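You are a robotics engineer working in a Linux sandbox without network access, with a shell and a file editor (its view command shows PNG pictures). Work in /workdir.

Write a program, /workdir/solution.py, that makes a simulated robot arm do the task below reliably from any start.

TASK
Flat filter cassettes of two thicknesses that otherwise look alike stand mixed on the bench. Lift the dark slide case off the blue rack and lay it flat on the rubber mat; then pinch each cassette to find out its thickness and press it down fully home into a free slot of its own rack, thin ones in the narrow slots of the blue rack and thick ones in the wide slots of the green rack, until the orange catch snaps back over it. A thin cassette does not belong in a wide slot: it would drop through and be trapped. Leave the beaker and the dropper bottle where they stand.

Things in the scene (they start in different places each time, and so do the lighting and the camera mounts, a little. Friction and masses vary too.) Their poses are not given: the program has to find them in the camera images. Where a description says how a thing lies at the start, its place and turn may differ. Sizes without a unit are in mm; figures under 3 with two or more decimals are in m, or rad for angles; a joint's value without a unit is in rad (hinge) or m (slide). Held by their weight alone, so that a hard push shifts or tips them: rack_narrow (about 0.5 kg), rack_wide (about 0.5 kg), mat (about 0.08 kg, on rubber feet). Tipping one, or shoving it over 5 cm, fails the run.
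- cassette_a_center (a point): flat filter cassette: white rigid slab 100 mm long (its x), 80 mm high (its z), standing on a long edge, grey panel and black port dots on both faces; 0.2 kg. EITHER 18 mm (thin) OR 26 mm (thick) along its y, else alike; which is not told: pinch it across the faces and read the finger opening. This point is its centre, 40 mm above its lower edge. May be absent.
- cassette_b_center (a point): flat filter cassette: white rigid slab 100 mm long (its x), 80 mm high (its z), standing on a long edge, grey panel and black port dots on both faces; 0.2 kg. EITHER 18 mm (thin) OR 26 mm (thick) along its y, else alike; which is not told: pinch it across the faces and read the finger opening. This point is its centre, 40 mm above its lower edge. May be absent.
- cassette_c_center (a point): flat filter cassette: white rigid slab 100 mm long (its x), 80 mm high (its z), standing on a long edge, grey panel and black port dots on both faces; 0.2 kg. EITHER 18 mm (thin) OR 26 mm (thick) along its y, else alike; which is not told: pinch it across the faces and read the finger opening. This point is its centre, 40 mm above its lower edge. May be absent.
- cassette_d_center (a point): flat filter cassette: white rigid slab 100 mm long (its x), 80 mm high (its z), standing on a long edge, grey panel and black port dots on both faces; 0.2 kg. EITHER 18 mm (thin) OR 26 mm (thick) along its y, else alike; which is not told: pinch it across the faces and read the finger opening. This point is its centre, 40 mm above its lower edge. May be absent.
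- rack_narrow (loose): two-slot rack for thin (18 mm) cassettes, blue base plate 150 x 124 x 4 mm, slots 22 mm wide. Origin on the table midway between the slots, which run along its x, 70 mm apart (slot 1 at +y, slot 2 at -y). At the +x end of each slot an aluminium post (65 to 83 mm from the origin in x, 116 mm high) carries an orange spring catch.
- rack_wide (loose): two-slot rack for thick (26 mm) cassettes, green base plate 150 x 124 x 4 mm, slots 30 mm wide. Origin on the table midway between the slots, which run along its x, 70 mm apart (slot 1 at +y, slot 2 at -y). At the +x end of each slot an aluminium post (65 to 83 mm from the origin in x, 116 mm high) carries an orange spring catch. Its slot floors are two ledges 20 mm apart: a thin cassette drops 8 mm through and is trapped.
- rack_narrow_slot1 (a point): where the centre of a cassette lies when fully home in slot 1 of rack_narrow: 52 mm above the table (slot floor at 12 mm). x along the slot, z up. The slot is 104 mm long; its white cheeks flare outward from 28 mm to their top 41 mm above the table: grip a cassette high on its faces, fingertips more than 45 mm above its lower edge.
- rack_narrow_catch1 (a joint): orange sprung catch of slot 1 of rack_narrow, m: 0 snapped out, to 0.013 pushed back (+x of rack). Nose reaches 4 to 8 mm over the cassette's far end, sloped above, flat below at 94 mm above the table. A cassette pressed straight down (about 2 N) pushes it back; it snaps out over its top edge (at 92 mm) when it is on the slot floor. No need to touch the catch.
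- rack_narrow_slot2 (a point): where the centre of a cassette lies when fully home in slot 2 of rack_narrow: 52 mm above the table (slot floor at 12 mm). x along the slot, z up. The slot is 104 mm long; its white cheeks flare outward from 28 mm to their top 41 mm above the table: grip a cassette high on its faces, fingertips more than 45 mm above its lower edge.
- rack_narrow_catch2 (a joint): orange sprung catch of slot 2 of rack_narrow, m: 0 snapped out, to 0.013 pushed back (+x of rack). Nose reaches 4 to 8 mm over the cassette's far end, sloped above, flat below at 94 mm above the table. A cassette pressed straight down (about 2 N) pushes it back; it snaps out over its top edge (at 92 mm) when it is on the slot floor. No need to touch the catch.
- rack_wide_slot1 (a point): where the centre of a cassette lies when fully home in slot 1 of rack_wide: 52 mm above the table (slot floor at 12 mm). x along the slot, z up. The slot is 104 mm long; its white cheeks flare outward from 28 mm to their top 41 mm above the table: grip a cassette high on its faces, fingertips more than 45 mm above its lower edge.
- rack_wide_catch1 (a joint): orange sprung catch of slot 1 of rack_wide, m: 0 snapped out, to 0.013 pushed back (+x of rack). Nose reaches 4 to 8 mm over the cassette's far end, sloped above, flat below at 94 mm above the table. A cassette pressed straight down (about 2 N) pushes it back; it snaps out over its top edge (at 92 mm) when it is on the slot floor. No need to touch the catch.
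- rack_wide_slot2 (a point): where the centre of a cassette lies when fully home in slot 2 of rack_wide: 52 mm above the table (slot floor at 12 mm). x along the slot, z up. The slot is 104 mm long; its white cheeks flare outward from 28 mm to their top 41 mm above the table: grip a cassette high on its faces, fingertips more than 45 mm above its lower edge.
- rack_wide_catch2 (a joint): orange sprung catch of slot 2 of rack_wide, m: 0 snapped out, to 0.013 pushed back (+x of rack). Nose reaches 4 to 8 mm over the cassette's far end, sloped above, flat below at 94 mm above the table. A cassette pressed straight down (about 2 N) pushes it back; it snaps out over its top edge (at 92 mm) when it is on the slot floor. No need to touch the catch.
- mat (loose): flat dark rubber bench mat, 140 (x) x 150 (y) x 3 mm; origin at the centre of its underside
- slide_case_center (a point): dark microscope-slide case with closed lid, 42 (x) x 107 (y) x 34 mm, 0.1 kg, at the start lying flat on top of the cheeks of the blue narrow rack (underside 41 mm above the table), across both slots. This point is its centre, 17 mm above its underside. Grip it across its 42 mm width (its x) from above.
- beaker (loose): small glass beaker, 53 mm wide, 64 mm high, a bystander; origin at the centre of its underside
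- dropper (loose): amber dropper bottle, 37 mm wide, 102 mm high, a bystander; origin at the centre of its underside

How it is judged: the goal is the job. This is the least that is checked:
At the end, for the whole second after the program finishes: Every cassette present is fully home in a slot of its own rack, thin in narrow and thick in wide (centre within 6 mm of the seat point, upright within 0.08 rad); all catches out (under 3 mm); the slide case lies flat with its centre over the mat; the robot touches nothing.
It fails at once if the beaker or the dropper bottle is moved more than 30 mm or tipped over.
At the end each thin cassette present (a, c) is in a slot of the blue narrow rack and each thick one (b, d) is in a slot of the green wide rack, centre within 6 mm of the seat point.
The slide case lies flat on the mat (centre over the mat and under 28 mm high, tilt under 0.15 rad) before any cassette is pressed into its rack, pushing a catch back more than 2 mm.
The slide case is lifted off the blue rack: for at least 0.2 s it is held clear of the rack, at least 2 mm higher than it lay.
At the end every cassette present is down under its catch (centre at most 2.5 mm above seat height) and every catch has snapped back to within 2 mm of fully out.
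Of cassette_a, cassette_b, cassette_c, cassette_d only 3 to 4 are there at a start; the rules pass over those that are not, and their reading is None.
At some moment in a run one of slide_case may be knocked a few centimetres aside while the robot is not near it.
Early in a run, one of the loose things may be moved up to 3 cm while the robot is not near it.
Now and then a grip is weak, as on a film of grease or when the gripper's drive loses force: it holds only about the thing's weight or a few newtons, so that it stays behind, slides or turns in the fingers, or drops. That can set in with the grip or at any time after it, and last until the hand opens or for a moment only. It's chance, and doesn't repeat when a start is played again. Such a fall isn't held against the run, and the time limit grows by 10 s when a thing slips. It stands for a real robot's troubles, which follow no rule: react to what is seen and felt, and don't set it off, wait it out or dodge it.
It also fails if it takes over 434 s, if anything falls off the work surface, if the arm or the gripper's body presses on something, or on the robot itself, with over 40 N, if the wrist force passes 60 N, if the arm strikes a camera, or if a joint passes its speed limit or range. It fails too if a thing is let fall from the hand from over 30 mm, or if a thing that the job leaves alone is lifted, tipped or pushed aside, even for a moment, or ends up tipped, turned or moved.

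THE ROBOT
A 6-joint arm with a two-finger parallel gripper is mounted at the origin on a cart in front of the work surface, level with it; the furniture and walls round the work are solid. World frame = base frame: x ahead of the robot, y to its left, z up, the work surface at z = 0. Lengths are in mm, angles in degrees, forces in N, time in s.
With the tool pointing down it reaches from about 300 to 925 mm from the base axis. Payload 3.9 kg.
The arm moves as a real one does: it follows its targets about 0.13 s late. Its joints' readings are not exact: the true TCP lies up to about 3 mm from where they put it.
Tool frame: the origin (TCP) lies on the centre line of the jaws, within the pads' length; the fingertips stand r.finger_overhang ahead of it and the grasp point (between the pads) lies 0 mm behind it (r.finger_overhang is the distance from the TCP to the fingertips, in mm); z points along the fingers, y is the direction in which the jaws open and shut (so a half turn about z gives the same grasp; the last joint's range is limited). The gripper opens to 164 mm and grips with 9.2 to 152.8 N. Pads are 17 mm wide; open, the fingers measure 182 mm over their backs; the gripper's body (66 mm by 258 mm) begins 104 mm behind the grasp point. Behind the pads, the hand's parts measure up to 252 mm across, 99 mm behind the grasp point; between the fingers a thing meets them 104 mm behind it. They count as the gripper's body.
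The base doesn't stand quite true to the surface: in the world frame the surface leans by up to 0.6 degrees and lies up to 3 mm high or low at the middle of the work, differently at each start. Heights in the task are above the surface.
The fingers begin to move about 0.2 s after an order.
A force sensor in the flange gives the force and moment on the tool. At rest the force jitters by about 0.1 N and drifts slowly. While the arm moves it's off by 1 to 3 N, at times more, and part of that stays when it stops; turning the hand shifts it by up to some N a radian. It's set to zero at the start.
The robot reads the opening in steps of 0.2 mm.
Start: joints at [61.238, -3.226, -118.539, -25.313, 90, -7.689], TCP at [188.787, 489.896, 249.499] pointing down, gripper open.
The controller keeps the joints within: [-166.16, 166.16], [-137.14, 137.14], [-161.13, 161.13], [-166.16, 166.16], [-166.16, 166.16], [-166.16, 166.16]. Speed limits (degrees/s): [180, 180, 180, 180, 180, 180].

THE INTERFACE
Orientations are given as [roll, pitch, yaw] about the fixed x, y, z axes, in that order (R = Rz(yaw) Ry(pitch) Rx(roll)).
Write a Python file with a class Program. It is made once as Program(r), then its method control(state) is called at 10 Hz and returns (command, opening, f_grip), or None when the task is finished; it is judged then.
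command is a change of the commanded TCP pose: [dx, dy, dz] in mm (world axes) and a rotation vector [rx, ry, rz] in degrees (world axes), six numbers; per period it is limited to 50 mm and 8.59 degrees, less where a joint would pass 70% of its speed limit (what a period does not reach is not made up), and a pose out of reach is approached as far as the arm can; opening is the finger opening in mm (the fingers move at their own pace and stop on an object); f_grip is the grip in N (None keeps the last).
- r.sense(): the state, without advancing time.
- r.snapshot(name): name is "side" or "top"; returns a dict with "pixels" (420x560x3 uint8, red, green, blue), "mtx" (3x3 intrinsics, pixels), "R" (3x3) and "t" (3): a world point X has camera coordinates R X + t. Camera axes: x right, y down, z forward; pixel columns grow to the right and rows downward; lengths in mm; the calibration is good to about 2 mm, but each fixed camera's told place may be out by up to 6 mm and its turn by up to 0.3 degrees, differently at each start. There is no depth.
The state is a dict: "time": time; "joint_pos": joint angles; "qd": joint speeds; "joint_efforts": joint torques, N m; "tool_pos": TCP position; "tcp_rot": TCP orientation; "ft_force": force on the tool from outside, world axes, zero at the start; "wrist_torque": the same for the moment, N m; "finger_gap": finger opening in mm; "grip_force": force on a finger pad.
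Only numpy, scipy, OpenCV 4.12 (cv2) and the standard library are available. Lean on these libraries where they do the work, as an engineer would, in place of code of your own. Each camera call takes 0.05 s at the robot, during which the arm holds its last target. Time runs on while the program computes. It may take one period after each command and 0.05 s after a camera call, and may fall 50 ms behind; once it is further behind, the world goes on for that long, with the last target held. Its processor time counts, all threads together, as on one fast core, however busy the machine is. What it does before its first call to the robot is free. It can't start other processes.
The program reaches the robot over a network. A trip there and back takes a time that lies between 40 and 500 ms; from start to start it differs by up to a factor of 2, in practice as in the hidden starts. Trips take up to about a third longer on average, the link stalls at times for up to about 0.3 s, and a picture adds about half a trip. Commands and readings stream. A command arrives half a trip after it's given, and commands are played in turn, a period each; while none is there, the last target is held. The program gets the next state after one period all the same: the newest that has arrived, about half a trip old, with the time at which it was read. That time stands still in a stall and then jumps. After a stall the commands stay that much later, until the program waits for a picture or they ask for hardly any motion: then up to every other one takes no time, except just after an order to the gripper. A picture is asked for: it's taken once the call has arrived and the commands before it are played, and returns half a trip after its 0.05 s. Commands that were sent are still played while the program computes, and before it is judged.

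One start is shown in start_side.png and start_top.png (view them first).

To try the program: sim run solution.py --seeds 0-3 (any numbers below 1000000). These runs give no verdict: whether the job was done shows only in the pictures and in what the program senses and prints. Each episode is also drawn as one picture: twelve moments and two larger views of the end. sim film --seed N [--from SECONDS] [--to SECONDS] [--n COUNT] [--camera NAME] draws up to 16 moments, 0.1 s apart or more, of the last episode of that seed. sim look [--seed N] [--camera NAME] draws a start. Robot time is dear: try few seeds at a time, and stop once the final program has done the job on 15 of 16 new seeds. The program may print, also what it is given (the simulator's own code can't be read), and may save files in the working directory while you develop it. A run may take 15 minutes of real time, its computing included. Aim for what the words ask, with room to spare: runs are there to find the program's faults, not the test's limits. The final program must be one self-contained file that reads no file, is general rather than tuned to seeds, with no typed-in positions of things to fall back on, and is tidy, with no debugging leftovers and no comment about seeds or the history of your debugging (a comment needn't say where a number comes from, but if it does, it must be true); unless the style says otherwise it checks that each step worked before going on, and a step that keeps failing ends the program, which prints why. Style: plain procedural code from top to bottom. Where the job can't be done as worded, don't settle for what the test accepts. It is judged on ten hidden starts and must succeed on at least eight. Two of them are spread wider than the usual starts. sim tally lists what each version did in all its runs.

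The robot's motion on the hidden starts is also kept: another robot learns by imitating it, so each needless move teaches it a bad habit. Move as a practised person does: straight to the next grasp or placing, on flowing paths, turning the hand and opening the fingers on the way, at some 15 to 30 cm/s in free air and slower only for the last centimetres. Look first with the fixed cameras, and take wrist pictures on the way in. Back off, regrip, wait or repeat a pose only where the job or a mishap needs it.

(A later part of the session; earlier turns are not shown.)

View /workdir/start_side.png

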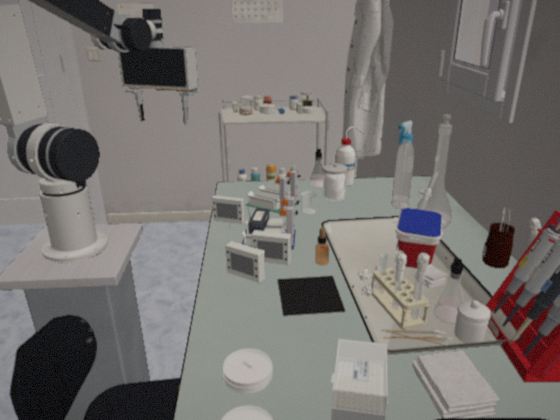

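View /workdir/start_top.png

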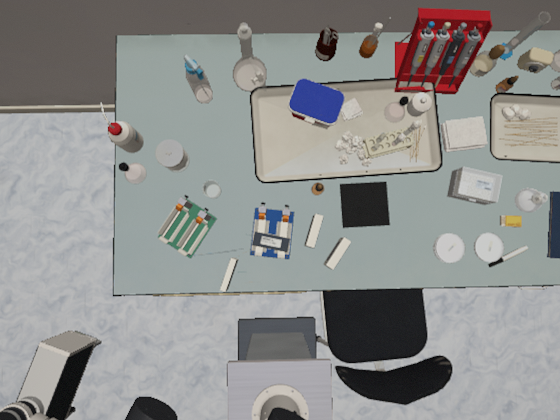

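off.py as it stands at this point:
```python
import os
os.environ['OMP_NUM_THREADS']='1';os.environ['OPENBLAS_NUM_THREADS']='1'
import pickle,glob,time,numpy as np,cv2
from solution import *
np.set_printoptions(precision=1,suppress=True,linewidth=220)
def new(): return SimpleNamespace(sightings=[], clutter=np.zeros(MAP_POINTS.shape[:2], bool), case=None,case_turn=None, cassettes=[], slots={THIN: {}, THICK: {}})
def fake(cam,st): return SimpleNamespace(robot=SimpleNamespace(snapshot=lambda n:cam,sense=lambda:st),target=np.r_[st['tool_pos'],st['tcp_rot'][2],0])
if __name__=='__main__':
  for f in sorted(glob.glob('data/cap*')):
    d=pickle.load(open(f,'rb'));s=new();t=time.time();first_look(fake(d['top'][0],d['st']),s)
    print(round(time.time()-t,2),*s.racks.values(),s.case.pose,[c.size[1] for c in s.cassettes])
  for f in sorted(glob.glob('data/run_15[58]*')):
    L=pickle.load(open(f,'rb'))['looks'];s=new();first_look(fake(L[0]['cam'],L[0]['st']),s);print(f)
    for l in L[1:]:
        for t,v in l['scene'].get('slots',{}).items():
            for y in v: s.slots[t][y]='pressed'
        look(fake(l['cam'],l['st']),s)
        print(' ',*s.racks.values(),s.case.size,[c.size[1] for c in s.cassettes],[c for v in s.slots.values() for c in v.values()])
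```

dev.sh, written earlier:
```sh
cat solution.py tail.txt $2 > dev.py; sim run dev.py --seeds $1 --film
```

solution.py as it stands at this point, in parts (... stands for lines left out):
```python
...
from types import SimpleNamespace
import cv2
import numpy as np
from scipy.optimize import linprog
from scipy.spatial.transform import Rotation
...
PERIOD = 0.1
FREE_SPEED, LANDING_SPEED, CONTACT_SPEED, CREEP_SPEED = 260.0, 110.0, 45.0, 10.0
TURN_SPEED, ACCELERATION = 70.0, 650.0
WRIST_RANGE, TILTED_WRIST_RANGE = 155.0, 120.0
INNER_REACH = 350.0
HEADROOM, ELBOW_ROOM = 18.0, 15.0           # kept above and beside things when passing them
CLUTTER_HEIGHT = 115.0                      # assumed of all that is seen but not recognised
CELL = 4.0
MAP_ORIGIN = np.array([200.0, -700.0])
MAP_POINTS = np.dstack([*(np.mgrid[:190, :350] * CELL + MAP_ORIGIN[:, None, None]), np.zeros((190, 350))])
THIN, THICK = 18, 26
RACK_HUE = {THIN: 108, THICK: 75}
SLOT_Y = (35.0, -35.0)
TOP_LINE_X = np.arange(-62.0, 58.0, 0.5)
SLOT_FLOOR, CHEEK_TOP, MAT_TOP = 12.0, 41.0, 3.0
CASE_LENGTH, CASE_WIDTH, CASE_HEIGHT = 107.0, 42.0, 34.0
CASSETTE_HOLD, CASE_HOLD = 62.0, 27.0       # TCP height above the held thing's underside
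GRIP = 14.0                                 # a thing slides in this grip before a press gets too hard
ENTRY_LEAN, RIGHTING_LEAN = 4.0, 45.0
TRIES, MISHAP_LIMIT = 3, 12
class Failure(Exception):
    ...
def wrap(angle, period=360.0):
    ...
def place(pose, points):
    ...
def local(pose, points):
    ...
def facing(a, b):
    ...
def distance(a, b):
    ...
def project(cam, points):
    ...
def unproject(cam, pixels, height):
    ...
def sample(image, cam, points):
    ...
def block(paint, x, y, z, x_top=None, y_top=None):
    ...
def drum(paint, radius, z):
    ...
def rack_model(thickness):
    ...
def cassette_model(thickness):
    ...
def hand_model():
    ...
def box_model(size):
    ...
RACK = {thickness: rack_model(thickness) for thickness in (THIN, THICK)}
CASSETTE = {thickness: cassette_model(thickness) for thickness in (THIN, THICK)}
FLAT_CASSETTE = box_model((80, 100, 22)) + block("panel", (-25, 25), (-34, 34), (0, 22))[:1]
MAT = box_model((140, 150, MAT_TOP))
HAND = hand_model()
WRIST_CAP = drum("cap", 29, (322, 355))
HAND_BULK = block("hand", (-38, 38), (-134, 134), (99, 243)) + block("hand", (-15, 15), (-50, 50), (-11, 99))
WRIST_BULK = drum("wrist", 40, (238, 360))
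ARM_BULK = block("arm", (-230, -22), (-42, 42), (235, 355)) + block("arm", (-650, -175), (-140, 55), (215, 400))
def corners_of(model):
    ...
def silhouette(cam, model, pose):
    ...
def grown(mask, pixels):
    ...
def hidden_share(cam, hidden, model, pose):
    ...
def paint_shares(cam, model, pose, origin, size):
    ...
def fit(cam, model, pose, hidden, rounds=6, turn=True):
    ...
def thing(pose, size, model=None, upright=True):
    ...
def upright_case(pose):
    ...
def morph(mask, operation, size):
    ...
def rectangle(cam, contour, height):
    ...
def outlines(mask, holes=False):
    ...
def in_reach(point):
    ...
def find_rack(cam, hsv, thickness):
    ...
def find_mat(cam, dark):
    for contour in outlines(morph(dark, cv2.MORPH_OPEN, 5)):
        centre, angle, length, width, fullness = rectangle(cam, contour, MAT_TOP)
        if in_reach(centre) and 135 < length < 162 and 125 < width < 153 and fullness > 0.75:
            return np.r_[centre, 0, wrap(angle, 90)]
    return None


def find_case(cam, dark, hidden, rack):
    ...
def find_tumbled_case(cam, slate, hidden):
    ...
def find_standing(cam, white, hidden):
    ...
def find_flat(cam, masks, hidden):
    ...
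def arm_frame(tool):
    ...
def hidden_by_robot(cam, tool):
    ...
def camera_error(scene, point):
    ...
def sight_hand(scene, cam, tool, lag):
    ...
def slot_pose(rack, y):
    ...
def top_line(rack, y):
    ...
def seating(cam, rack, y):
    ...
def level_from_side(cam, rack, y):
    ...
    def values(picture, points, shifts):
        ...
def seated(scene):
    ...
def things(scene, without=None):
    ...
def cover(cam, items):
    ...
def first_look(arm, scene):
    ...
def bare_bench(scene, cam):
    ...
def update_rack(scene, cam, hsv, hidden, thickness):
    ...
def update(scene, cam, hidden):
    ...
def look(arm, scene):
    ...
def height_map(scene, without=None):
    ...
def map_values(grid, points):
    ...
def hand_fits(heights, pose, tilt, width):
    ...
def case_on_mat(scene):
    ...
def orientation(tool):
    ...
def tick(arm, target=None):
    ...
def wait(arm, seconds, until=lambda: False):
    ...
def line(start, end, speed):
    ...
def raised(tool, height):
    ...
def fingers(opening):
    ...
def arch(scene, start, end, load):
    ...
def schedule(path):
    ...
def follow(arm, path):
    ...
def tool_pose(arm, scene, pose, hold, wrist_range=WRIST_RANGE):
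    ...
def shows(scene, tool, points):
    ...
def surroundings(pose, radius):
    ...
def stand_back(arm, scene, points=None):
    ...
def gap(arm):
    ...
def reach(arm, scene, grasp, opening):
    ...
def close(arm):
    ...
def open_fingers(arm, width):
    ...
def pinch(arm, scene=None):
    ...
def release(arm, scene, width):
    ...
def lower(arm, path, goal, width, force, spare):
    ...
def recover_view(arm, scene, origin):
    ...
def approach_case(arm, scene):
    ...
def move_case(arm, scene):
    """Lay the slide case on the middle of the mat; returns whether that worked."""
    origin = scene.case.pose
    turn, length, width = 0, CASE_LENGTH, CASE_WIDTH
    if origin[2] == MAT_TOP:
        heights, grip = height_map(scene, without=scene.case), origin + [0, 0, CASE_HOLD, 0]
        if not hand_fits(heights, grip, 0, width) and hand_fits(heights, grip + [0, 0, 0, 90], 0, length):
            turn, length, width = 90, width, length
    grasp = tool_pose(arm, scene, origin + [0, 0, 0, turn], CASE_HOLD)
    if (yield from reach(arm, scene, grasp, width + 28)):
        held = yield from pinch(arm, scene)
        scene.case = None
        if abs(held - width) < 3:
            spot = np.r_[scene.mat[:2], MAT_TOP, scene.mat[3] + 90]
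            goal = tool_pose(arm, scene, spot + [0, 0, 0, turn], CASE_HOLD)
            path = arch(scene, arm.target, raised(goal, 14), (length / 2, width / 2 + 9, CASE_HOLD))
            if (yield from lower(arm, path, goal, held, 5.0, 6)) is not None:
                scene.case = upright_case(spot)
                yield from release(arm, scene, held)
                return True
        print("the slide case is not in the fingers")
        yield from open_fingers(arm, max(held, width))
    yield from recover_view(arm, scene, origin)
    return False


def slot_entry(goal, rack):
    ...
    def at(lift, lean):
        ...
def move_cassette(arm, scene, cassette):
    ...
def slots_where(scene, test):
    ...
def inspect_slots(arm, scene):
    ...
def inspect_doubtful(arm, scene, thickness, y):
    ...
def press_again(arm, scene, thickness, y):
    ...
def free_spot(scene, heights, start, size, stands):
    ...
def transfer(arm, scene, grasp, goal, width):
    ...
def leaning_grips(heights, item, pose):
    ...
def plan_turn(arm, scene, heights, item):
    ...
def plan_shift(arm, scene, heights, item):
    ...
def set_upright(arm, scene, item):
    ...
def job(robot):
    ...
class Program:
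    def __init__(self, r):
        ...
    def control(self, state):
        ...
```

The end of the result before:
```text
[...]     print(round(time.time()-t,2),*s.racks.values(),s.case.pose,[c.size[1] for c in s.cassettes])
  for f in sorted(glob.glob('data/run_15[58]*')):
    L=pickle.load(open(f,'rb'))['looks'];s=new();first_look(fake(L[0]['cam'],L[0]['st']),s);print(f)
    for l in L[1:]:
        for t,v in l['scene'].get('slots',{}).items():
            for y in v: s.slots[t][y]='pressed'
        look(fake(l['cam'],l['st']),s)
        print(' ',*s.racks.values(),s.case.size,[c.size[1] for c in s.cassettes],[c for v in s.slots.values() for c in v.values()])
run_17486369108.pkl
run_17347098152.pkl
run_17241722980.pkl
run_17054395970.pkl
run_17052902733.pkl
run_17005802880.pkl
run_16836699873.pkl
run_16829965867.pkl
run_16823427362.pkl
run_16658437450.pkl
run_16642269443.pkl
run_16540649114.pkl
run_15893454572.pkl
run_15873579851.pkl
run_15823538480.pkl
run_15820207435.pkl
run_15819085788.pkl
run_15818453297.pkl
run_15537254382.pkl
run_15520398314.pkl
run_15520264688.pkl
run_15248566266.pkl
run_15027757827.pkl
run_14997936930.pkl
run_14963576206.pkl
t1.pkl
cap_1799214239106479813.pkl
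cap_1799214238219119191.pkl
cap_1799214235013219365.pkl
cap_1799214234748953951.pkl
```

```bash
cd /workdir && cat > mt.py <<'E'
from off import *
import v4
miss=0;tot=0
for f in sorted(glob.glob('data/run_1[5-7]*')):
    L=pickle.load(open(f,'rb'))['looks']
    s=new();o=new()
    try:
        first_look(fake(L[0]['cam'],L[0]['st']),s);v4.first_look(fake(L[0]['cam'],L[0]['st']),o)
    except Exception as e: print(f,e);continue
    m0=s.mat.copy();row=[]
    for l in L[1:]:
        look(fake(l['cam'],l['st']),s);v4.look(fake(l['cam'],l['st']),o)
        if s.case and s.case.pose[2]==MAT_TOP: row.append('%.0f/%.0f(%.0f)'%(distance(s.mat,m0),distance(o.mat,m0),np.abs(local(s.mat,s.case.pose[:3])[:2]).max()))
    print(f[-8:-4],*row[:14])
E
python3 mt.py
```

```text
7827 0/1(4) 0/1(4) 0/1(3) 0/1(3) 0/1(3) 0/1(3) 0/1(3) 0/1(57) 0/1(57) 0/1(57) 0/3(1) 0/3(1) 0/3(1) 0/3(1)
6266 0/0(1) 0/1(1) 0/1(1) 0/1(1) 0/1(1)
4688
8314
4382
3297 0/6(56) 0/6(56) 0/6(56) 0/6(56) 0/6(56) 0/6(56) 0/5(56) 0/6(56) 0/6(56)
5788 0/0(1) 0/0(51) 0/0(51) 0/0(51) 0/0(51) 0/0(51) 0/0(51) 0/0(51) 0/0(51) 0/0(51) 0/0(51)
7435 0/1(3) 0/1(3) 0/1(3) 0/1(3) 0/1(3) 0/1(3) 0/1(3) 0/1(3) 0/1(3) 0/1(42) 0/1(41)
8480 0/3(1) 0/3(1) 0/3(45) 0/3(45) 0/3(45) 0/3(45) 0/3(45)
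9851 0/3(1) 0/3(1) 0/3(1) 0/3(1) 0/3(1) 0/3(1)
4572 0/1(2) 0/1(2) 0/1(2) 0/1(2) 0/1(41) 0/1(41) 0/1(41) 0/1(41) 0/1(41)
9114 0/0(1) 0/0(50) 0/2(50) 0/0(50) 0/0(50) 0/0(50) 0/0(50) 0/0(50) 0/0(50)
data/run_16642269443.pkl cannot find the two racks and the mat
data/run_16658437450.pkl cannot find the two racks and the mat
7362 0/0(1) 0/0(50) 0/2(50) 0/0(50) 0/0(50) 0/0(50) 0/0(50) 0/0(50) 0/0(50)
5867 0/1(56) 0/1(56) 0/1(57) 0/1(57) 0/1(56) 0/1(57) 0/1(57) 0/1(57)
9873 0/2(1) 0/2(1) 0/2(1) 0/2(1) 2/2(93) 2/2(93) 2/2(93) 2/2(3) 2/2(3) 2/2(3)
2880 6/6(3) 6/6(3) 6/6(3) 6/6(3) 6/6(3) 6/6(3) 6/6(3) 6/6(3) 6/6(3) 6/6(3) 6/6(3) 6/6(3) 6/6(3)
2733 10/0(92) 10/0(92) 10/0(92)
5970 0/0(404) 0/0(404) 0/0(404)
2980 6/6(3) 6/6(3) 6/6(3) 6/6(3) 6/6(3) 6/6(3) 6/6(3) 6/6(3) 6/6(3) 6/6(3) 6/6(3) 6/6(3) 6/6(3)
8152 0/0(404) 0/0(445) 0/0(504) 0/0(504) 0/0(504)
9108 8/0(90)
```

```bash
cd /workdir && cat > mt2.py <<'E'
from off import *
import sys
ims=[]
for tag,k in (('8480',4),('2733',-1),('9108',-1),('2880',4),('3297',4),('9873',7)):
    f=glob.glob('data/run_*%s.pkl'%tag)[0]
    L=pickle.load(open(f,'rb'))['looks']
    s=new();first_look(fake(L[0]['cam'],L[0]['st']),s);m0=s.mat.copy()
    for l in (L[0],L[k]):
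        cam=l['cam'];hsv=cv2.cvtColor(cam['pixels'],cv2.COLOR_RGB2HSV)
        hidden=hidden_by_robot(cam,np.r_[l['st']['tool_pos'],l['st']['tcp_rot'][2]])
        dark=(hsv[...,2]<0.72*s.bench_colour[0])&~hidden
        case=find_case(cam,dark,hidden,s.racks[THIN])
        d2=dark&~grown(silhouette(cam,case.model,case.pose),1) if case else dark
        for m in (dark,d2):
            for c in outlines(morph(m,cv2.MORPH_OPEN,5)):
                r=rectangle(cam,c,3)
                if distance(r[0],m0)<60: print(tag,r[0]-m0[:2],np.array(r[1:4]),round(r[4],2))
        u,v=project(cam,m0[:3]).astype(int)
        im=cam['pixels'].copy();im[morph(d2,cv2.MORPH_OPEN,5),0]=150
        ims.append(cv2.resize(im[v-50:v+50,u-50:u+50,::-1],None,fx=3,fy=3,interpolation=0))
cv2.imwrite('m1.png',np.vstack([np.hstack(ims[::2]),np.hstack(ims[1::2])]))
E
python3 mt2.py
```

View /workdir/m1.png

```text
8480 [0. 0.] [ 87.  147.1 139.3] 0.97
8480 [0. 0.] [ 87.  147.1 139.3] 0.97
8480 [  0.4 -25.9] [177.3 138.7 102.1] 0.68
8480 [  0.4 -25.9] [177.3 138.7 102.1] 0.68
2733 [0. 0.] [ 92.7 148.  138.2] 0.96
2733 [0. 0.] [ 92.7 148.  138.2] 0.96
2733 [ 6.6 41.5] [178.5 136.8  63.1] 0.84
2733 [ 6.6 41.5] [178.5 136.8  63.1] 0.84
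9108 [0. 0.] [ 92.7 148.  138.2] 0.96
9108 [0. 0.] [ 92.7 148.  138.2] 0.96
9108 [ 7.5 -1.1] [ 91.5 149.1 138.4] 0.96
9108 [ 7.5 -1.1] [ 91.5 149.1 138.4] 0.96
2880 [ 2.9 -5.7] [ 91.  146.5 141. ] 0.96
2880 [ 2.9 -5.7] [ 91.  146.5 141. ] 0.59
3297 [0. 0.] [ 94.  148.7 138.9] 0.96
3297 [0. 0.] [ 94.  148.7 138.9] 0.96
3297 [-5.6  0.9] [ 94.  149.1 145.9] 0.8
3297 [-2.  1.] [ 94.  148.7 138.7] 0.71
9873 [0. 0.] [ 93.4 149.4 139.1] 0.95
9873 [0. 0.] [ 93.4 149.4 139.1] 0.95
9873 [1.7 1. ] [ 93.4 149.3 139.1] 0.96
9873 [1.8 1. ] [ 93.5 149.3 139.1] 0.59
```

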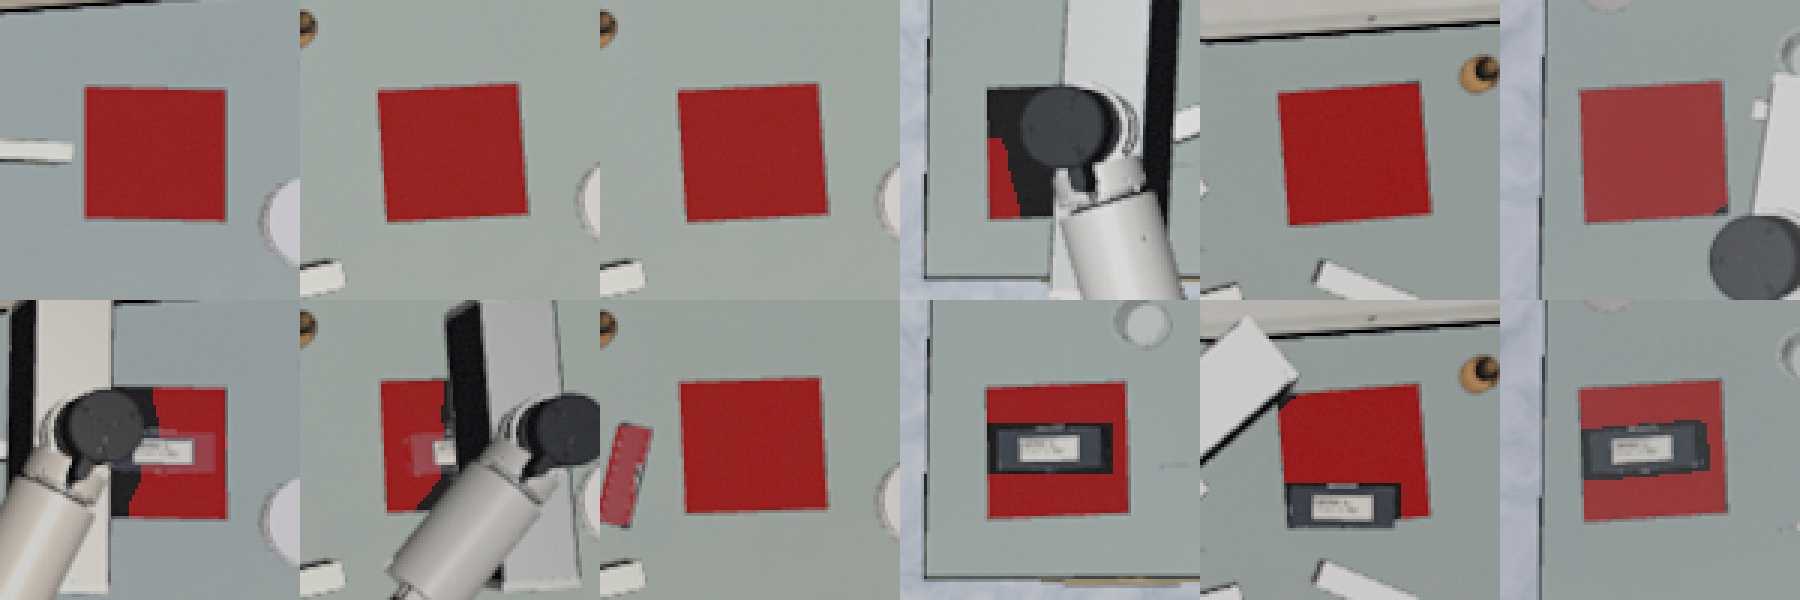

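```bash
cd /workdir && python3 - <<'E'
s=open('solution.py').read()
old='''rectangle(cam, contour, MAT_TOP)
        if in_reach(centre) and 135 < length < 162 and 125 < width < 153 and fullness > 0.75:'''
new='''rectangle(cam, cv2.convexHull(contour), MAT_TOP)
        if in_reach(centre) and 135 < length < 162 and 125 < width < 153 and fullness > 0.8:'''
assert old in s
open('solution.py','w').write(s.replace(old,new))
E
python3 mt.py; python3 - <<'E'
from off import *
import v4
for f in sorted(glob.glob('data/cap*')):
    d=pickle.load(open(f,'rb'));s=new();o=new();first_look(fake(d['top'][0],d['st']),s);v4.first_look(fake(d['top'][0],d['st']),o);print(s.mat-o.mat,end=' ')
E
```

```text
7827 1/1(4) 1/1(4) 1/1(3) 1/1(3) 1/1(3) 1/1(3) 1/1(3) 1/1(58) 1/1(58) 1/1(58) 3/3(2) 3/3(2) 3/3(2) 3/3(2)
6266 0/0(1) 0/1(1) 1/1(1) 1/1(1) 1/1(1)
4688
8314
4382
3297 2/6(54) 2/6(54) 2/6(54) 2/6(54) 2/6(54) 2/6(54) 2/5(54) 2/6(54) 2/6(54)
5788 0/0(1) 0/0(51) 0/0(51) 0/0(51) 0/0(51) 0/0(51) 2/0(52) 0/0(51) 0/0(51) 0/0(51) 0/0(51)
7435 1/1(2) 1/1(2) 1/1(2) 1/1(2) 1/1(2) 1/1(2) 1/1(2) 1/1(2) 1/1(2) 1/1(42) 1/1(42)
8480 0/3(1) 0/3(1) 3/3(47) 3/3(47) 3/3(47) 3/3(47) 3/3(47)
9851 0/3(1) 0/3(1) 0/3(1) 0/3(1) 0/3(1) 0/3(1)
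4572 0/1(2) 0/1(2) 0/1(2) 0/1(2) 0/1(41) 1/1(42) 1/1(42) 1/1(42) 1/1(42)
9114 0/0(1) 0/0(51) 2/2(51) 0/0(51) 0/0(51) 0/0(51) 0/0(51) 0/0(51) 0/0(51)
data/run_16642269443.pkl cannot find the two racks and the mat
data/run_16658437450.pkl cannot find the two racks and the mat
7362 0/0(1) 0/0(51) 2/2(51) 0/0(51) 0/0(51) 0/0(51) 0/0(51) 0/0(51) 0/0(51)
5867 1/1(57) 1/1(57) 1/1(57) 1/1(57) 1/1(57) 1/1(57) 1/1(57) 1/1(57)
9873 2/2(0) 2/2(0) 2/2(1) 2/2(0) 2/2(93) 2/2(93) 2/2(93) 2/2(3) 2/2(3) 2/2(3)
2880 6/6(2) 6/6(2) 6/6(2) 6/6(2) 6/6(2) 6/6(2) 6/6(2) 6/6(2) 6/6(2) 6/6(2) 6/6(2) 6/6(2) 5/6(2)
2733 10/0(92) 10/0(92) 10/0(92)
5970 0/0(404) 0/0(404) 0/0(404)
2980 6/6(2) 6/6(2) 6/6(2) 6/6(2) 6/6(2) 6/6(2) 6/6(2) 6/6(2) 6/6(2) 6/6(2) 6/6(2) 6/6(2) 6/6(2)
8152 0/0(404) 0/0(445) 0/0(504) 0/0(504) 0/0(504)
9108 8/0(90)
[0. 0. 0. 0.] [0. 0. 0. 0.] [0. 0. 0. 0.] [0. 0. 0. 0.] [0. 0. 0. 0.] [0. 0. 0. 0.] [-0.  0.  0. -0.] [0. 0. 0. 0.] [0. 0. 0. 0.] [0. 0. 0. 0.] [0. 0. 0. 0.] [0. 0. 0. 0.] [0. 0. 0. 0.] [0. 0. 0. 0.] [0. 0. 0. 0.] [0. 0. 0. 0.] [0. 0. 0. 0.] [0. 0. 0. 0.] [0. 0. 0. 0.] [0. 0. 0. 0.]
```

```bash
cd /workdir && cat > x6.txt <<'E'
def case_on_mat(scene):
    pose = scene.case.pose
    off=np.abs(local(scene.mat, pose[:3])[:2]).max()
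    if pose[2]==MAT_TOP and off>15: print('case off by',off)
    return scene.case.upright and pose[2] == MAT_TOP and off < 35
E
sh dev.sh 26,28 x6.txt; sh dev.sh 18 x5.txt; sim tally | tail -3
```

```text
seed 26: ran (156.5 s, 2.48 s of it while the program computed)
  peaks (forces smoothed over 0.04 s; joint_speed as a share of its limit): {'wrist_N': 35.05, 'joint_speed': 0.35}
  printed:
    [19.9] case off by 51.078609366587166
    [25.6] the grip is weak: gripping again
    [27.7] the grip is weak: gripping again
    [29.5] the slide case is not in the fingers
    [32.5] case off by 51.07818932363926
    [36.6] the grip is weak: gripping again
    [38.6] the grip is weak: gripping again
    [40.5] the slide case is not in the fingers
    [43.5] case off by 51.15493167764718
    [47.6] the grip is weak: gripping again
    [49.5] the grip is weak: gripping again
    [51.6] the slide case is not in the fingers
    [54.6] case off by 51.0786064561452
    [58.9] the grip is weak: gripping again
    [60.8] the grip is weak: gripping again
    [62.7] the slide case is not in the fingers
    [65.6] case off by 51.07861649773507
    [69.7] the grip is weak: gripping again
    [71.5] the grip is weak: gripping again
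    [73.5] the slide case is not in the fingers
    [76.6] case off by 51.07818932363926
    [80.9] the grip is weak: gripping again
    [82.9] the grip is weak: gripping again
    [84.9] the slide case is not in the fingers
    [88.0] case off by 51.0781893827944
    [92.0] the grip is weak: gripping again
    [93.8] the grip is weak: gripping again
    [95.8] the slide case is not in the fingers
    [98.8] case off by 51.0781893827944
    [103.0] the grip is weak: gripping again
    [104.9] the grip is weak: gripping again
    [106.8] the slide case is not in the fingers
    [109.9] case off by 51.07817928204939
    [113.9] the grip is weak: gripping again
    [116.0] the grip is weak: gripping again
    [118.0] the slide case is not in the fingers
    [121.1] case off by 51.07817922289425
    [125.3] the grip is weak: gripping again
    [127.2] the grip is weak: gripping again
    [129.2] the slide case is not in the fingers
    [132.1] case off by 51.07861649773507
    [136.1] the grip is weak: gripping again
    [138.0] the grip is weak: gripping again
    [140.0] the slide case is not in the fingers
    [143.0] case off by 51.07861655689021
    [147.3] the grip is weak: gripping again
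    [149.2] the grip is weak: gripping again
    [151.1] the slide case is not in the fingers
    [154.1] stopped: too many steps went wrong
    [154.1] data/run_18460523763.pkl
seed 28: ran (59.17 s, 0.92 s of it while the program computed)
  peaks (forces smoothed over 0.04 s; joint_speed as a share of its limit): {'wrist_N': 32.26, 'joint_speed': 0.46}
  printed:
    [48.5] case off by 60.357967967431385
    [57.0] done: the slide case is on the mat and 4 cassettes are home
    final level [np.True_, np.True_, np.True_, np.True_]
    [57.0] data/run_18324728635.pkl
seed 26 drawn, picture: /workdir/pics/film_63_26.png
seed 28 drawn, picture: /workdir/pics/film_63_28.png
2 run
seed 18: ran (90.56 s, 1.26 s of it while the program computed)
  peaks (forces smoothed over 0.04 s; joint_speed as a share of its limit): {'wrist_N': 27.69, 'joint_speed': 0.44}
  printed:
    [13.3] righting the slide case
    [27.3] righting the slide case
    [43.1] righting the slide case
    [62.0] tumbled (34.0, 107.0, 42.0)
    [62.0] righting the slide case
    [88.0] stopped: test over
    [88.0] data/run_18574165922.pkl
seed 18 drawn, picture: /workdir/pics/film_64_18.png
1 run
version 18, dev.py: 2 runs, on seeds 26,28; peak wrist force 35 N, highest fall 0 mm, largest shift of a thing to be left alone 0 mm
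version 19, dev.py: 1 runs, on seeds 18; peak wrist force 28 N, highest fall 0 mm, largest shift of a thing to be left alone 0 mm
The program as it stands hasn't run.
```

```bash
cd /workdir && python3 - <<'E'
from off import *
D=pickle.load(open('data/run_18460523763.pkl','rb'))
for t,o,g,st in D['ticks']:
    if 21<st['time']<30.5: print('%.1f'%st['time'],t,o,st['tool_pos'],st['finger_gap'],round(st['grip_force'],1),st['ft_force'])
E
sim film --seed 26 --from 22.5 --to 27 --n 6 --camera side
```

```text
21.1 [510.5 347.4  92.7 -11.5   0. ] 36.010999999999996 [510.9 347.6  65.5] 36.022 0.0 [-0.2 -0.2 -0.1]
21.2 [510.5 347.4 112.5 -11.5   0. ] 36.010999999999996 [510.9 347.6  65.5] 36.022 0.0 [ 0.1 -0.2 -0.3]
21.3 [510.5 347.4 127.3 -11.5   0. ] 36.010999999999996 [510.5 347.4  65.2] 36.022 0.0 [-0.1 -0.4 -0.7]
21.3 [510.9 346.6 136.  -11.6   0. ] 36.010999999999996 [510.2 347.2  65.3] 36.022 0.0 [-0.1  0.2 -0.7]
21.4 [514.3 338.3 141.2 -13.2   0. ] 70.0 [509.4 346.9  67.9] 36.022 0.0 [-0.6 -0.7 -1.9]
21.5 [520.3 324.  145.3 -15.8   0. ] 70.0 [509.7 347.1  77.8] 36.022 0.0 [-1.2 -0.1 -1.6]
21.6 [528.6 304.3 149.1 -19.5   0. ] 70.0 [510.  347.3  92.6] 36.022 0.0 [-0.3 -0.2 -2.1]
21.8 [537.6 282.7 152.1 -23.6   0. ] 70.0 [510.6 347.7 117. ] 36.022 0.0 [-0.3 -0.7  0.1]
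21.9 [546.7 261.  154.4 -27.6   0. ] 70.0 [510.6 347.4 131.1] 36.022 0.0 [-0.6  1.7  0.2]
21.9 [555.8 239.2 156.3 -31.7   0. ] 70.0 [511.8 344.6 136.2] 36.022 0.0 [-1.2  1.3  0.2]
22.1 [564.9 217.5 157.9 -35.7   0. ] 70.0 [515.7 335.1 141.7] 38.409 0.0 [-1.2  1.1 -0.3]
22.2 [574.  195.7 159.1 -39.8   0. ] 70.0 [525.5 314.9 148.2] 55.769 0.0 [ 1.  -2.   0.6]
22.3 [583.1 173.9 160.1 -43.9   0. ] 70.0 [530.7 301.9 150.2] 67.704 0.0 [-1.6  1.8 -0.2]
22.4 [592.3 152.1 160.9 -48.    0. ] 70.0 [538.2 283.4 152.4] 69.657 0.0 [-0.2  1.5 -0.5]
22.4 [601.4 130.3 161.5 -52.    0. ] 70.0 [540.4 278.3 153.1] 69.874 0.0 [-0.9  0.5  0.4]
22.5 [610.5 108.5 161.9 -56.1   0. ] 70.0 [547.9 260.7 155.1] 69.874 0.0 [-0.7 -0.1  0.8]
22.7 [619.6  86.7 162.  -60.2   0. ] 70.0 [564.2 218.8 157.4] 70.091 0.0 [-1.1  0.4 -1.1]
22.8 [628.8  64.9 161.9 -64.3   0. ] 70.0 [570.9 202.5 158.2] 70.091 0.0 [-1.6 -0.1 -1.3]
22.9 [637.9  43.1 161.6 -68.3   0. ] 70.0 [579.8 181.5 160.1] 70.091 0.0 [-1.9 -0.1  0.2]
22.9 [647.   21.3 160.9 -72.4   0. ] 70.0 [582.  176.3 160.4] 70.091 0.0 [-1.1  0.4 -0.2]
23.0 [656.1  -0.5 159.8 -76.5   0. ] 70.0 [590.9 155.2 161.4] 70.091 0.0 [-0.4 -0.2 -0.5]
23.2 [665.2 -22.2 158.2 -80.5   0. ] 70.0 [609.  111.9 162.4] 70.091 0.0 [-0.6  0.7 -1.3]
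23.3 [674.1 -43.4 155.8 -84.5   0. ] 70.0 [615.8  95.5 162.5] 70.091 0.0 [-0.7  0.5 -0.3]
23.3 [681.1 -60.2 152.7 -87.7   0. ] 70.0 [623.4  77.4 162.6] 70.091 0.0 [-1.3 -0.5  0.1]
23.4 [685.8 -71.4 148.7 -89.7   0. ] 70.0 [630.9  59.4 162.4] 70.091 0.0 [ 1.1 -0.8 -0.8]
23.6 [687.5 -75.4 142.8 -90.5   0. ] 70.0 [642.   32.8 161.9] 70.091 0.0 [-1.4  0.9 -1. ]
23.7 [687.5 -75.4 131.7 -90.5   0. ] 70.0 [650.8  11.9 161.1] 70.091 0.0 [-1.  -0.7 -0.1]
23.8 [687.5 -75.4 114.3 -90.5   0. ] 70.0 [659.8  -9.7 159.8] 70.091 0.0 [-0.7 -0.5 -1.1]
23.9 [687.5 -75.4  91.  -90.5   0. ] 70.0 [670.1 -34.4 157.4] 70.091 0.0 [-0.8  0.1 -0.5]
24.0 [687.5 -75.4  69.  -90.5   0. ] 70.0 [677.6 -52.6 154.5] 70.091 0.0 [-1.3 -0.8 -0.2]
24.1 [687.5 -75.4  53.2 -90.5   0. ] 70.0 [682.8 -65.7 150.5] 70.091 0.0 [-0.6 -0.7 -0.1]
24.2 [687.5 -75.4  42.1 -90.5   0. ] 70.0 [685.6 -71.7 146.1] 70.091 0.0 [-0.2 -0.8  0.2]
24.3 [687.5 -75.4  33.1 -90.5   0. ] 70.0 [688.2 -74.6 138.5] 70.091 0.0 [-0.4 -0.8  2.3]
24.4 [687.5 -75.4  30.  -90.5   0. ] 70.0 [688.8 -74.9 124.4] 70.091 0.0 [-1.2  0.7  2.2]
24.5 [687.5 -75.4  30.  -90.5   0. ] 0.0 [688.9 -75.  106.4] 70.091 0.0 [-1.3 -0.2  0.9]
24.6 [687.5 -75.4  30.  -90.5   0. ] 0.0 [688.6 -75.   84.3] 70.091 0.0 [-0.8  0.1 -1. ]
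25.5 [687.5 -75.4  30.  -90.5   0. ] 0.0 [690.8 -74.6  32.8] 51.212 10.7 [ 27.3  -0.1 -10.9]
25.6 [687.5 -75.4  30.  -90.5   0. ] 0.0 [690.8 -74.6  32.9] 51.212 10.7 [ 27.6   0.1 -10.8]
25.8 [687.5 -75.4  30.  -90.5   0. ] 69.212 [690.8 -74.6  32.8] 51.212 10.7 [ 27.4   0.  -11. ]
25.8 [687.5 -75.4  30.  -90.5   0. ] 69.212 [690.8 -74.6  32.8] 51.212 10.7 [ 27.2  -0.1 -10.6]
26.0 [687.5 -75.4  30.  -90.5   0. ] 69.212 [690.8 -74.6  32.8] 51.212 10.7 [ 27.5  -0.3 -10.8]
26.1 [687.5 -75.4  30.  -90.5   0. ] 69.212 [690.8 -74.6  32.9] 51.212 10.7 [ 27.    0.  -11.1]
26.2 [687.5 -75.4  30.  -90.5   0. ] 69.212 [690.9 -74.6  32.9] 51.212 10.7 [ 27.4   0.1 -11. ]
26.3 [687.5 -75.4  30.  -90.5   0. ] 69.212 [690.8 -74.6  32.9] 51.212 10.7 [ 27.4  -0.3 -10.5]
26.4 [687.5 -75.4  30.  -90.5   0. ] 69.212 [690.8 -74.6  32.8] 51.212 10.7 [ 27.2  -0.3 -10.8]
26.5 [687.5 -75.4  30.  -90.5   0. ] 69.212 [688.5 -75.   31.2] 62.712999999999994 0.0 [-1.2 -0.2 -0.5]
26.6 [687.5 -75.4  30.  -90.5   0. ] 0.0 [688.1 -75.   30.9] 68.355 0.0 [-0.6 -0.1  0.2]
26.7 [687.5 -75.4  30.  -90.5   0. ] 0.0 [688.  -75.   30.8] 69.006 0.0 [-0.4 -0.2  0.2]
26.8 [687.5 -75.4  30.  -90.5   0. ] 0.0 [687.9 -75.   30.7] 69.223 0.0 [-0.5 -0.   0.2]
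26.8 [687.5 -75.4  30.  -90.5   0. ] 0.0 [687.9 -75.   30.7] 69.223 0.0 [-0.3  0.1  0.5]
26.9 [687.5 -75.4  30.  -90.5   0. ] 0.0 [687.8 -75.   30.6] 69.223 0.0 [-0.3 -0.2  0.1]
27.1 [687.5 -75.4  30.  -90.5   0. ] 0.0 [687.7 -75.1  30.5] 69.223 0.0 [-0.7 -0.   0.2]
27.2 [687.5 -75.4  30.  -90.5   0. ] 0.0 [687.8 -75.1  30.5] 69.223 0.0 [-0.4 -0.2 -0. ]
27.2 [687.5 -75.4  30.  -90.5   0. ] 0.0 [687.7 -75.1  30.5] 65.1 0.0 [-0.5 -0.2  0.2]
27.3 [687.5 -75.4  30.  -90.5   0. ] 0.0 [689.6 -74.8  31.8] 54.900999999999996 10.5 [ 28.4   0.3 -10. ]
27.4 [687.5 -75.4  30.  -90.5   0. ] 0.0 [689.9 -74.8  32. ] 54.033 10.6 [ 27.1  -0.1 -10.9]
27.5 [687.5 -75.4  30.  -90.5   0. ] 0.0 [690.  -74.8  32. ] 54.033 10.6 [ 27.2  -0.5 -11.1]
27.7 [687.5 -75.4  30.  -90.5   0. ] 0.0 [690.  -74.8  32. ] 54.033 10.6 [ 26.9  -0.4 -11.2]
27.7 [687.5 -75.4  30.  -90.5   0. ] 72.033 [690.  -74.8  32. ] 54.033 10.6 [ 26.9  -0.2 -11.1]
27.8 [687.5 -75.4  30.  -90.5   0. ] 72.033 [690.  -74.7  32. ] 54.033 10.6 [ 26.9  -0.1 -11.2]
28.0 [687.5 -75.4  30.  -90.5   0. ] 72.033 [689.9 -74.8  32. ] 54.033 10.6 [ 26.9  -0.1 -11.1]
28.1 [687.5 -75.4  30.  -90.5   0. ] 72.033 [690.  -74.8  32. ] 54.033 10.6 [ 26.9  -0.2 -11.3]
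28.2 [687.5 -75.4  30.  -90.5   0. ] 72.033 [690.  -74.8  32. ] 54.033 10.6 [ 26.9  -0.2 -11.1]
28.2 [687.5 -75.4  30.  -90.5   0. ] 72.033 [689.9 -74.7  32. ] 54.033 10.6 [ 27.1  -0.5 -11. ]
28.4 [687.5 -75.4  30.  -90.5   0. ] 72.033 [689.8 -74.8  32. ] 54.684 4.8 [7.5 1.5 0.7]
28.5 [687.5 -75.4  30.  -90.5   0. ] 72.033 [687.7 -75.1  30.4] 64.232 0.0 [-1.5  0.1 -1.2]
28.6 [687.5 -75.4  30.  -90.5   0. ] 0.0 [687.5 -75.1  30.2] 71.176 0.0 [-0.6  0.3 -0.1]
28.6 [687.5 -75.4  30.  -90.5   0. ] 0.0 [687.5 -75.1  30.2] 71.61 0.0 [-0.4  0.5  0.2]
28.7 [687.5 -75.4  30.  -90.5   0. ] 0.0 [687.5 -75.1  30.2] 72.044 0.0 [-0.6  0.5 -0.1]
28.9 [687.5 -75.4  30.  -90.5   0. ] 0.0 [687.5 -75.1  30.2] 72.044 0.0 [-0.6  0.4  0.1]
29.0 [687.5 -75.4  30.  -90.5   0. ] 0.0 [687.5 -75.1  30.2] 72.044 0.0 [-0.5  0.3  0.1]
29.1 [687.5 -75.4  30.  -90.5   0. ] 0.0 [687.5 -75.1  30.2] 72.044 0.0 [-0.5  0.7 -0.3]
29.2 [687.5 -75.4  30.  -90.5   0. ] 0.0 [687.5 -75.1  30.2] 71.827 0.0 [-0.5  0.3 -0.3]
29.2 [687.5 -75.4  30.  -90.5   0. ] 0.0 [687.5 -75.1  30.2] 68.789 0.0 [-0.8  0.2 -0.1]
29.4 [687.5 -75.4  30.  -90.5   0. ] 0.0 [689.8 -74.8  31.8] 54.46699999999999 10.4 [ 27.7  -0.5 -11.6]
29.5 [687.5 -75.4  30.  -90.5   0. ] 0.0 [689.9 -74.8  31.9] 54.25 10.6 [ 26.3  -0.2 -11.2]
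29.6 [687.5 -75.4  30.  -90.5   0. ] 72.25 [689.9 -74.8  31.9] 54.25 10.6 [ 26.5  -0.1 -11.1]
29.7 [687.5 -75.4  30.  -90.5   0. ] 72.25 [689.8 -74.7  31.9] 54.25 10.6 [ 26.7  -0.4 -11.1]
29.8 [687.5 -75.4  30.  -90.5   0. ] 72.25 [689.9 -74.8  31.9] 54.25 10.6 [ 26.6  -0.3 -11.1]
29.8 [687.5 -75.4  30.  -90.5   0. ] 72.25 [689.9 -74.8  31.9] 54.25 10.6 [ 26.6  -0.3 -11.1]
30.0 [687.5 -75.4  30.  -90.5   0. ] 72.25 [689.9 -74.8  31.9] 54.25 10.6 [ 26.4  -0.1 -11.1]
30.1 [687.5 -75.4  30.  -90.5   0. ] 72.25 [689.9 -74.7  31.9] 54.25 10.6 [ 26.4   0.  -10.9]
30.1 [687.5 -75.4  30.  -90.5   0. ] 72.25 [689.9 -74.8  31.9] 54.25 10.6 [ 26.4  -0.3 -11.3]
30.3 [687.5 -75.4  30.  -90.5   0. ] 72.25 [688.4 -75.1  30.9] 60.326 0.0 [-1.2 -0.3 -0.3]
30.4 [687.5 -75.4  33.5 -90.5   0. ] 72.25 [687.5 -75.1  30.2] 71.176 0.0 [-0.8  0.3 -0.2]
30.5 [687.5 -75.4  42.8 -90.5   0. ] 72.25 [687.5 -75.1  30.2] 72.044 0.0 [-0.8 -0.1  0.3]
picture: /workdir/pics/part_2_26.png
```

```bash
cd /workdir && python3 - <<'E'
from off import *
D=pickle.load(open('data/run_18460523763.pkl','rb'))
l=D['looks'][4];s=SimpleNamespace(**l['scene']);s.cam=l['cam']
print(s.case.pose,s.mat)
h=height_map(s,without=s.case);g=s.case.pose+[0,0,CASE_HOLD,0]
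print(hand_fits(h,g,0,42),hand_fits(h,g+[0,0,0,90],0,107))
i,j=np.round((s.case.pose[:2]-MAP_ORIGIN)/CELL).astype(int)
w=np.s_[i-40:i+40,j-40:j+40]
a=np.dstack([h[w]*2,s.clutter[w]*255,s.bench[w]*100]).clip(0,255).astype(np.uint8)
b=sample(s.cam['pixels'],s.cam,MAP_POINTS[w])[...,::-1]
cv2.imwrite('m1.png',cv2.resize(np.hstack([a[::-1,::-1],b[::-1,::-1]]),None,fx=7,fy=7,interpolation=0))
E
```

View /workdir/m1.png

View /workdir/pics/part_2_26.png

```text
[680.7 -69.7   3.   89.5] [629.8 -48.4   0.   -0.4]
False False
```

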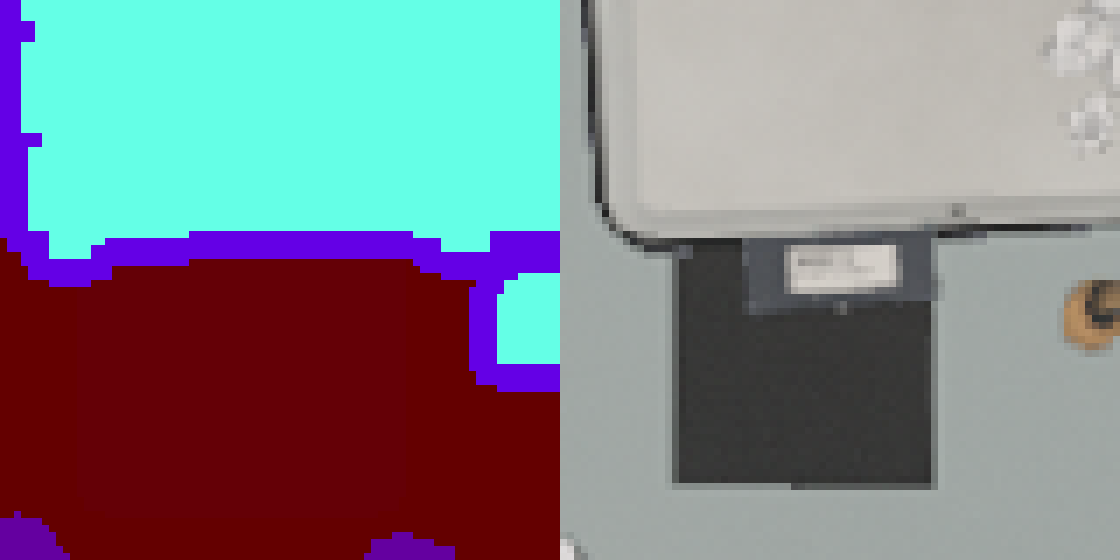

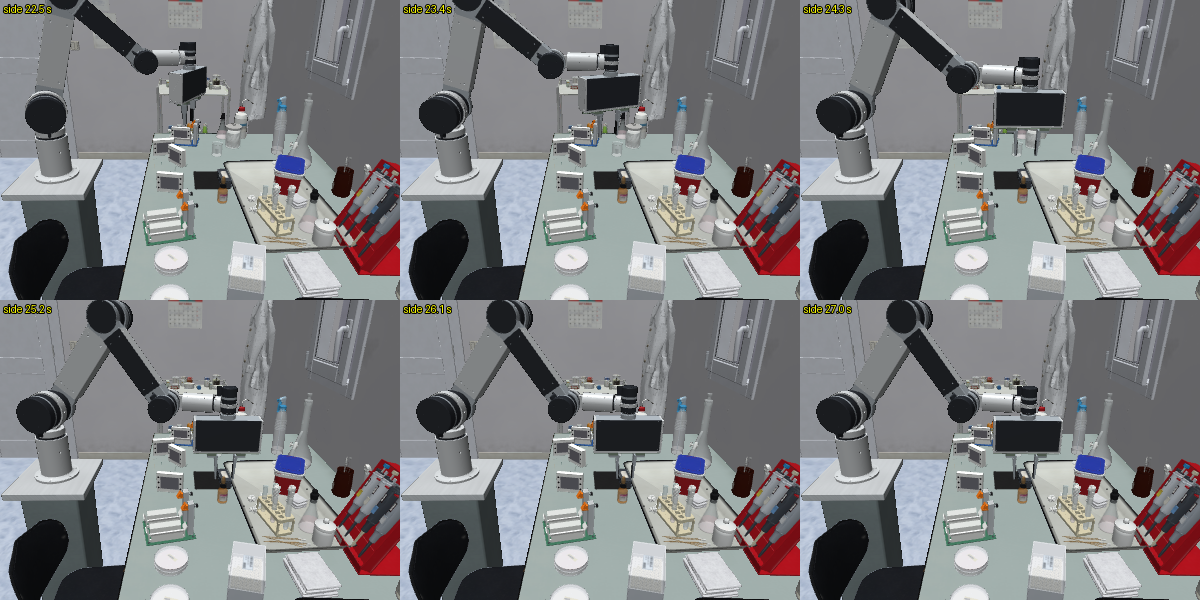

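```bash
cd /workdir && python3 - <<'E'
s=open('solution.py').read()
old='''        heights, grip = height_map(scene, without=scene.case), origin + [0, 0, CASE_HOLD, 0]
        if not hand_fits(heights, grip, 0, width) and hand_fits(heights, grip + [0, 0, 0, 90], 0, length):
'''
new='''        heights = height_map(scene, without=scene.case)
        if crowding(heights, origin + [0, 0, 0, 90], length) < crowding(heights, origin, width):
'''
assert old in s
s=s.replace(old,new)
old='''def case_on_mat(scene):'''
new='''def crowding(heights, pose, width):
    """How deep fingers that are open for a width would stand in the ground taken up by other things."""
    depth = cv2.distanceTransform(np.uint8(heights > MAT_TOP), cv2.DIST_L2, 3) * CELL
    tips = [(x, side * (width / 2 + y), 0) for x in (-8, 8) for side in (-1, 1) for y in (4, 14, 24)]
    return map_values(depth, place(pose, tips)).max()


def case_on_mat(scene):'''
s=s.replace(old,new)
old='''    """Lay the slide case on the middle of the mat; returns whether that worked."""'''
new='''    """Lay the slide case on the middle of the mat; returns whether that worked.

    If it has been knocked close to something, it is taken by its ends.
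    """'''
s=s.replace(old,new)
open('solution.py','w').write(s)
E
python3 - <<'E'
from off import *
for f in ('data/run_18460523763.pkl','data/run_18324728635.pkl',glob.glob('data/run_*9873.pkl')[0],glob.glob('data/run_*5867.pkl')[0],glob.glob('data/run_*3297.pkl')[0]):
  for l in pickle.load(open(f,'rb'))['looks'][:11]:
    s=SimpleNamespace(**l['scene'])
    if s.case and s.case.pose[2]==3 and distance(s.case.pose,s.mat)>30:
        h=height_map(s,without=s.case);print(f[-8:],s.case.pose,crowding(h,s.case.pose,42),crowding(h,s.case.pose+[0,0,0,90],107));break
E
sh dev.sh 26 x6.txt; sim tally | tail -2
```

```text
3763.pkl [680.7 -69.7   3.   89.5] 34.38 3.82
8635.pkl [389.2 403.6   3.   80.7] 0.0 0.0
9873.pkl [470.1 378.7   3.   93.3] 0.0 0.0
5867.pkl [550.1 283.7   3.   88.7] 0.0 0.0
seed 26: ran (62.98 s, 1.12 s of it while the program computed)
  peaks (forces smoothed over 0.04 s; joint_speed as a share of its limit): {'wrist_N': 34.72, 'joint_speed': 0.39}
  printed:
    [19.9] case off by 51.078609366587166
    [59.9] done: the slide case is on the mat and 4 cassettes are home
    final level [np.True_, np.True_, np.True_, np.True_]
    [59.9] data/run_18738836050.pkl
seed 26 drawn, picture: /workdir/pics/film_65_26.png
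1 run
version 20, dev.py: 1 runs, on seeds 26; peak wrist force 35 N, highest fall 0 mm, largest shift of a thing to be left alone 0 mm
The program as it stands hasn't run.
Traceback (most recent call last):
  File "<stdin>", line 5, in <module>
ValueError: The truth value of an array with more than one element is ambiguous. Use a.any() or a.all()
```

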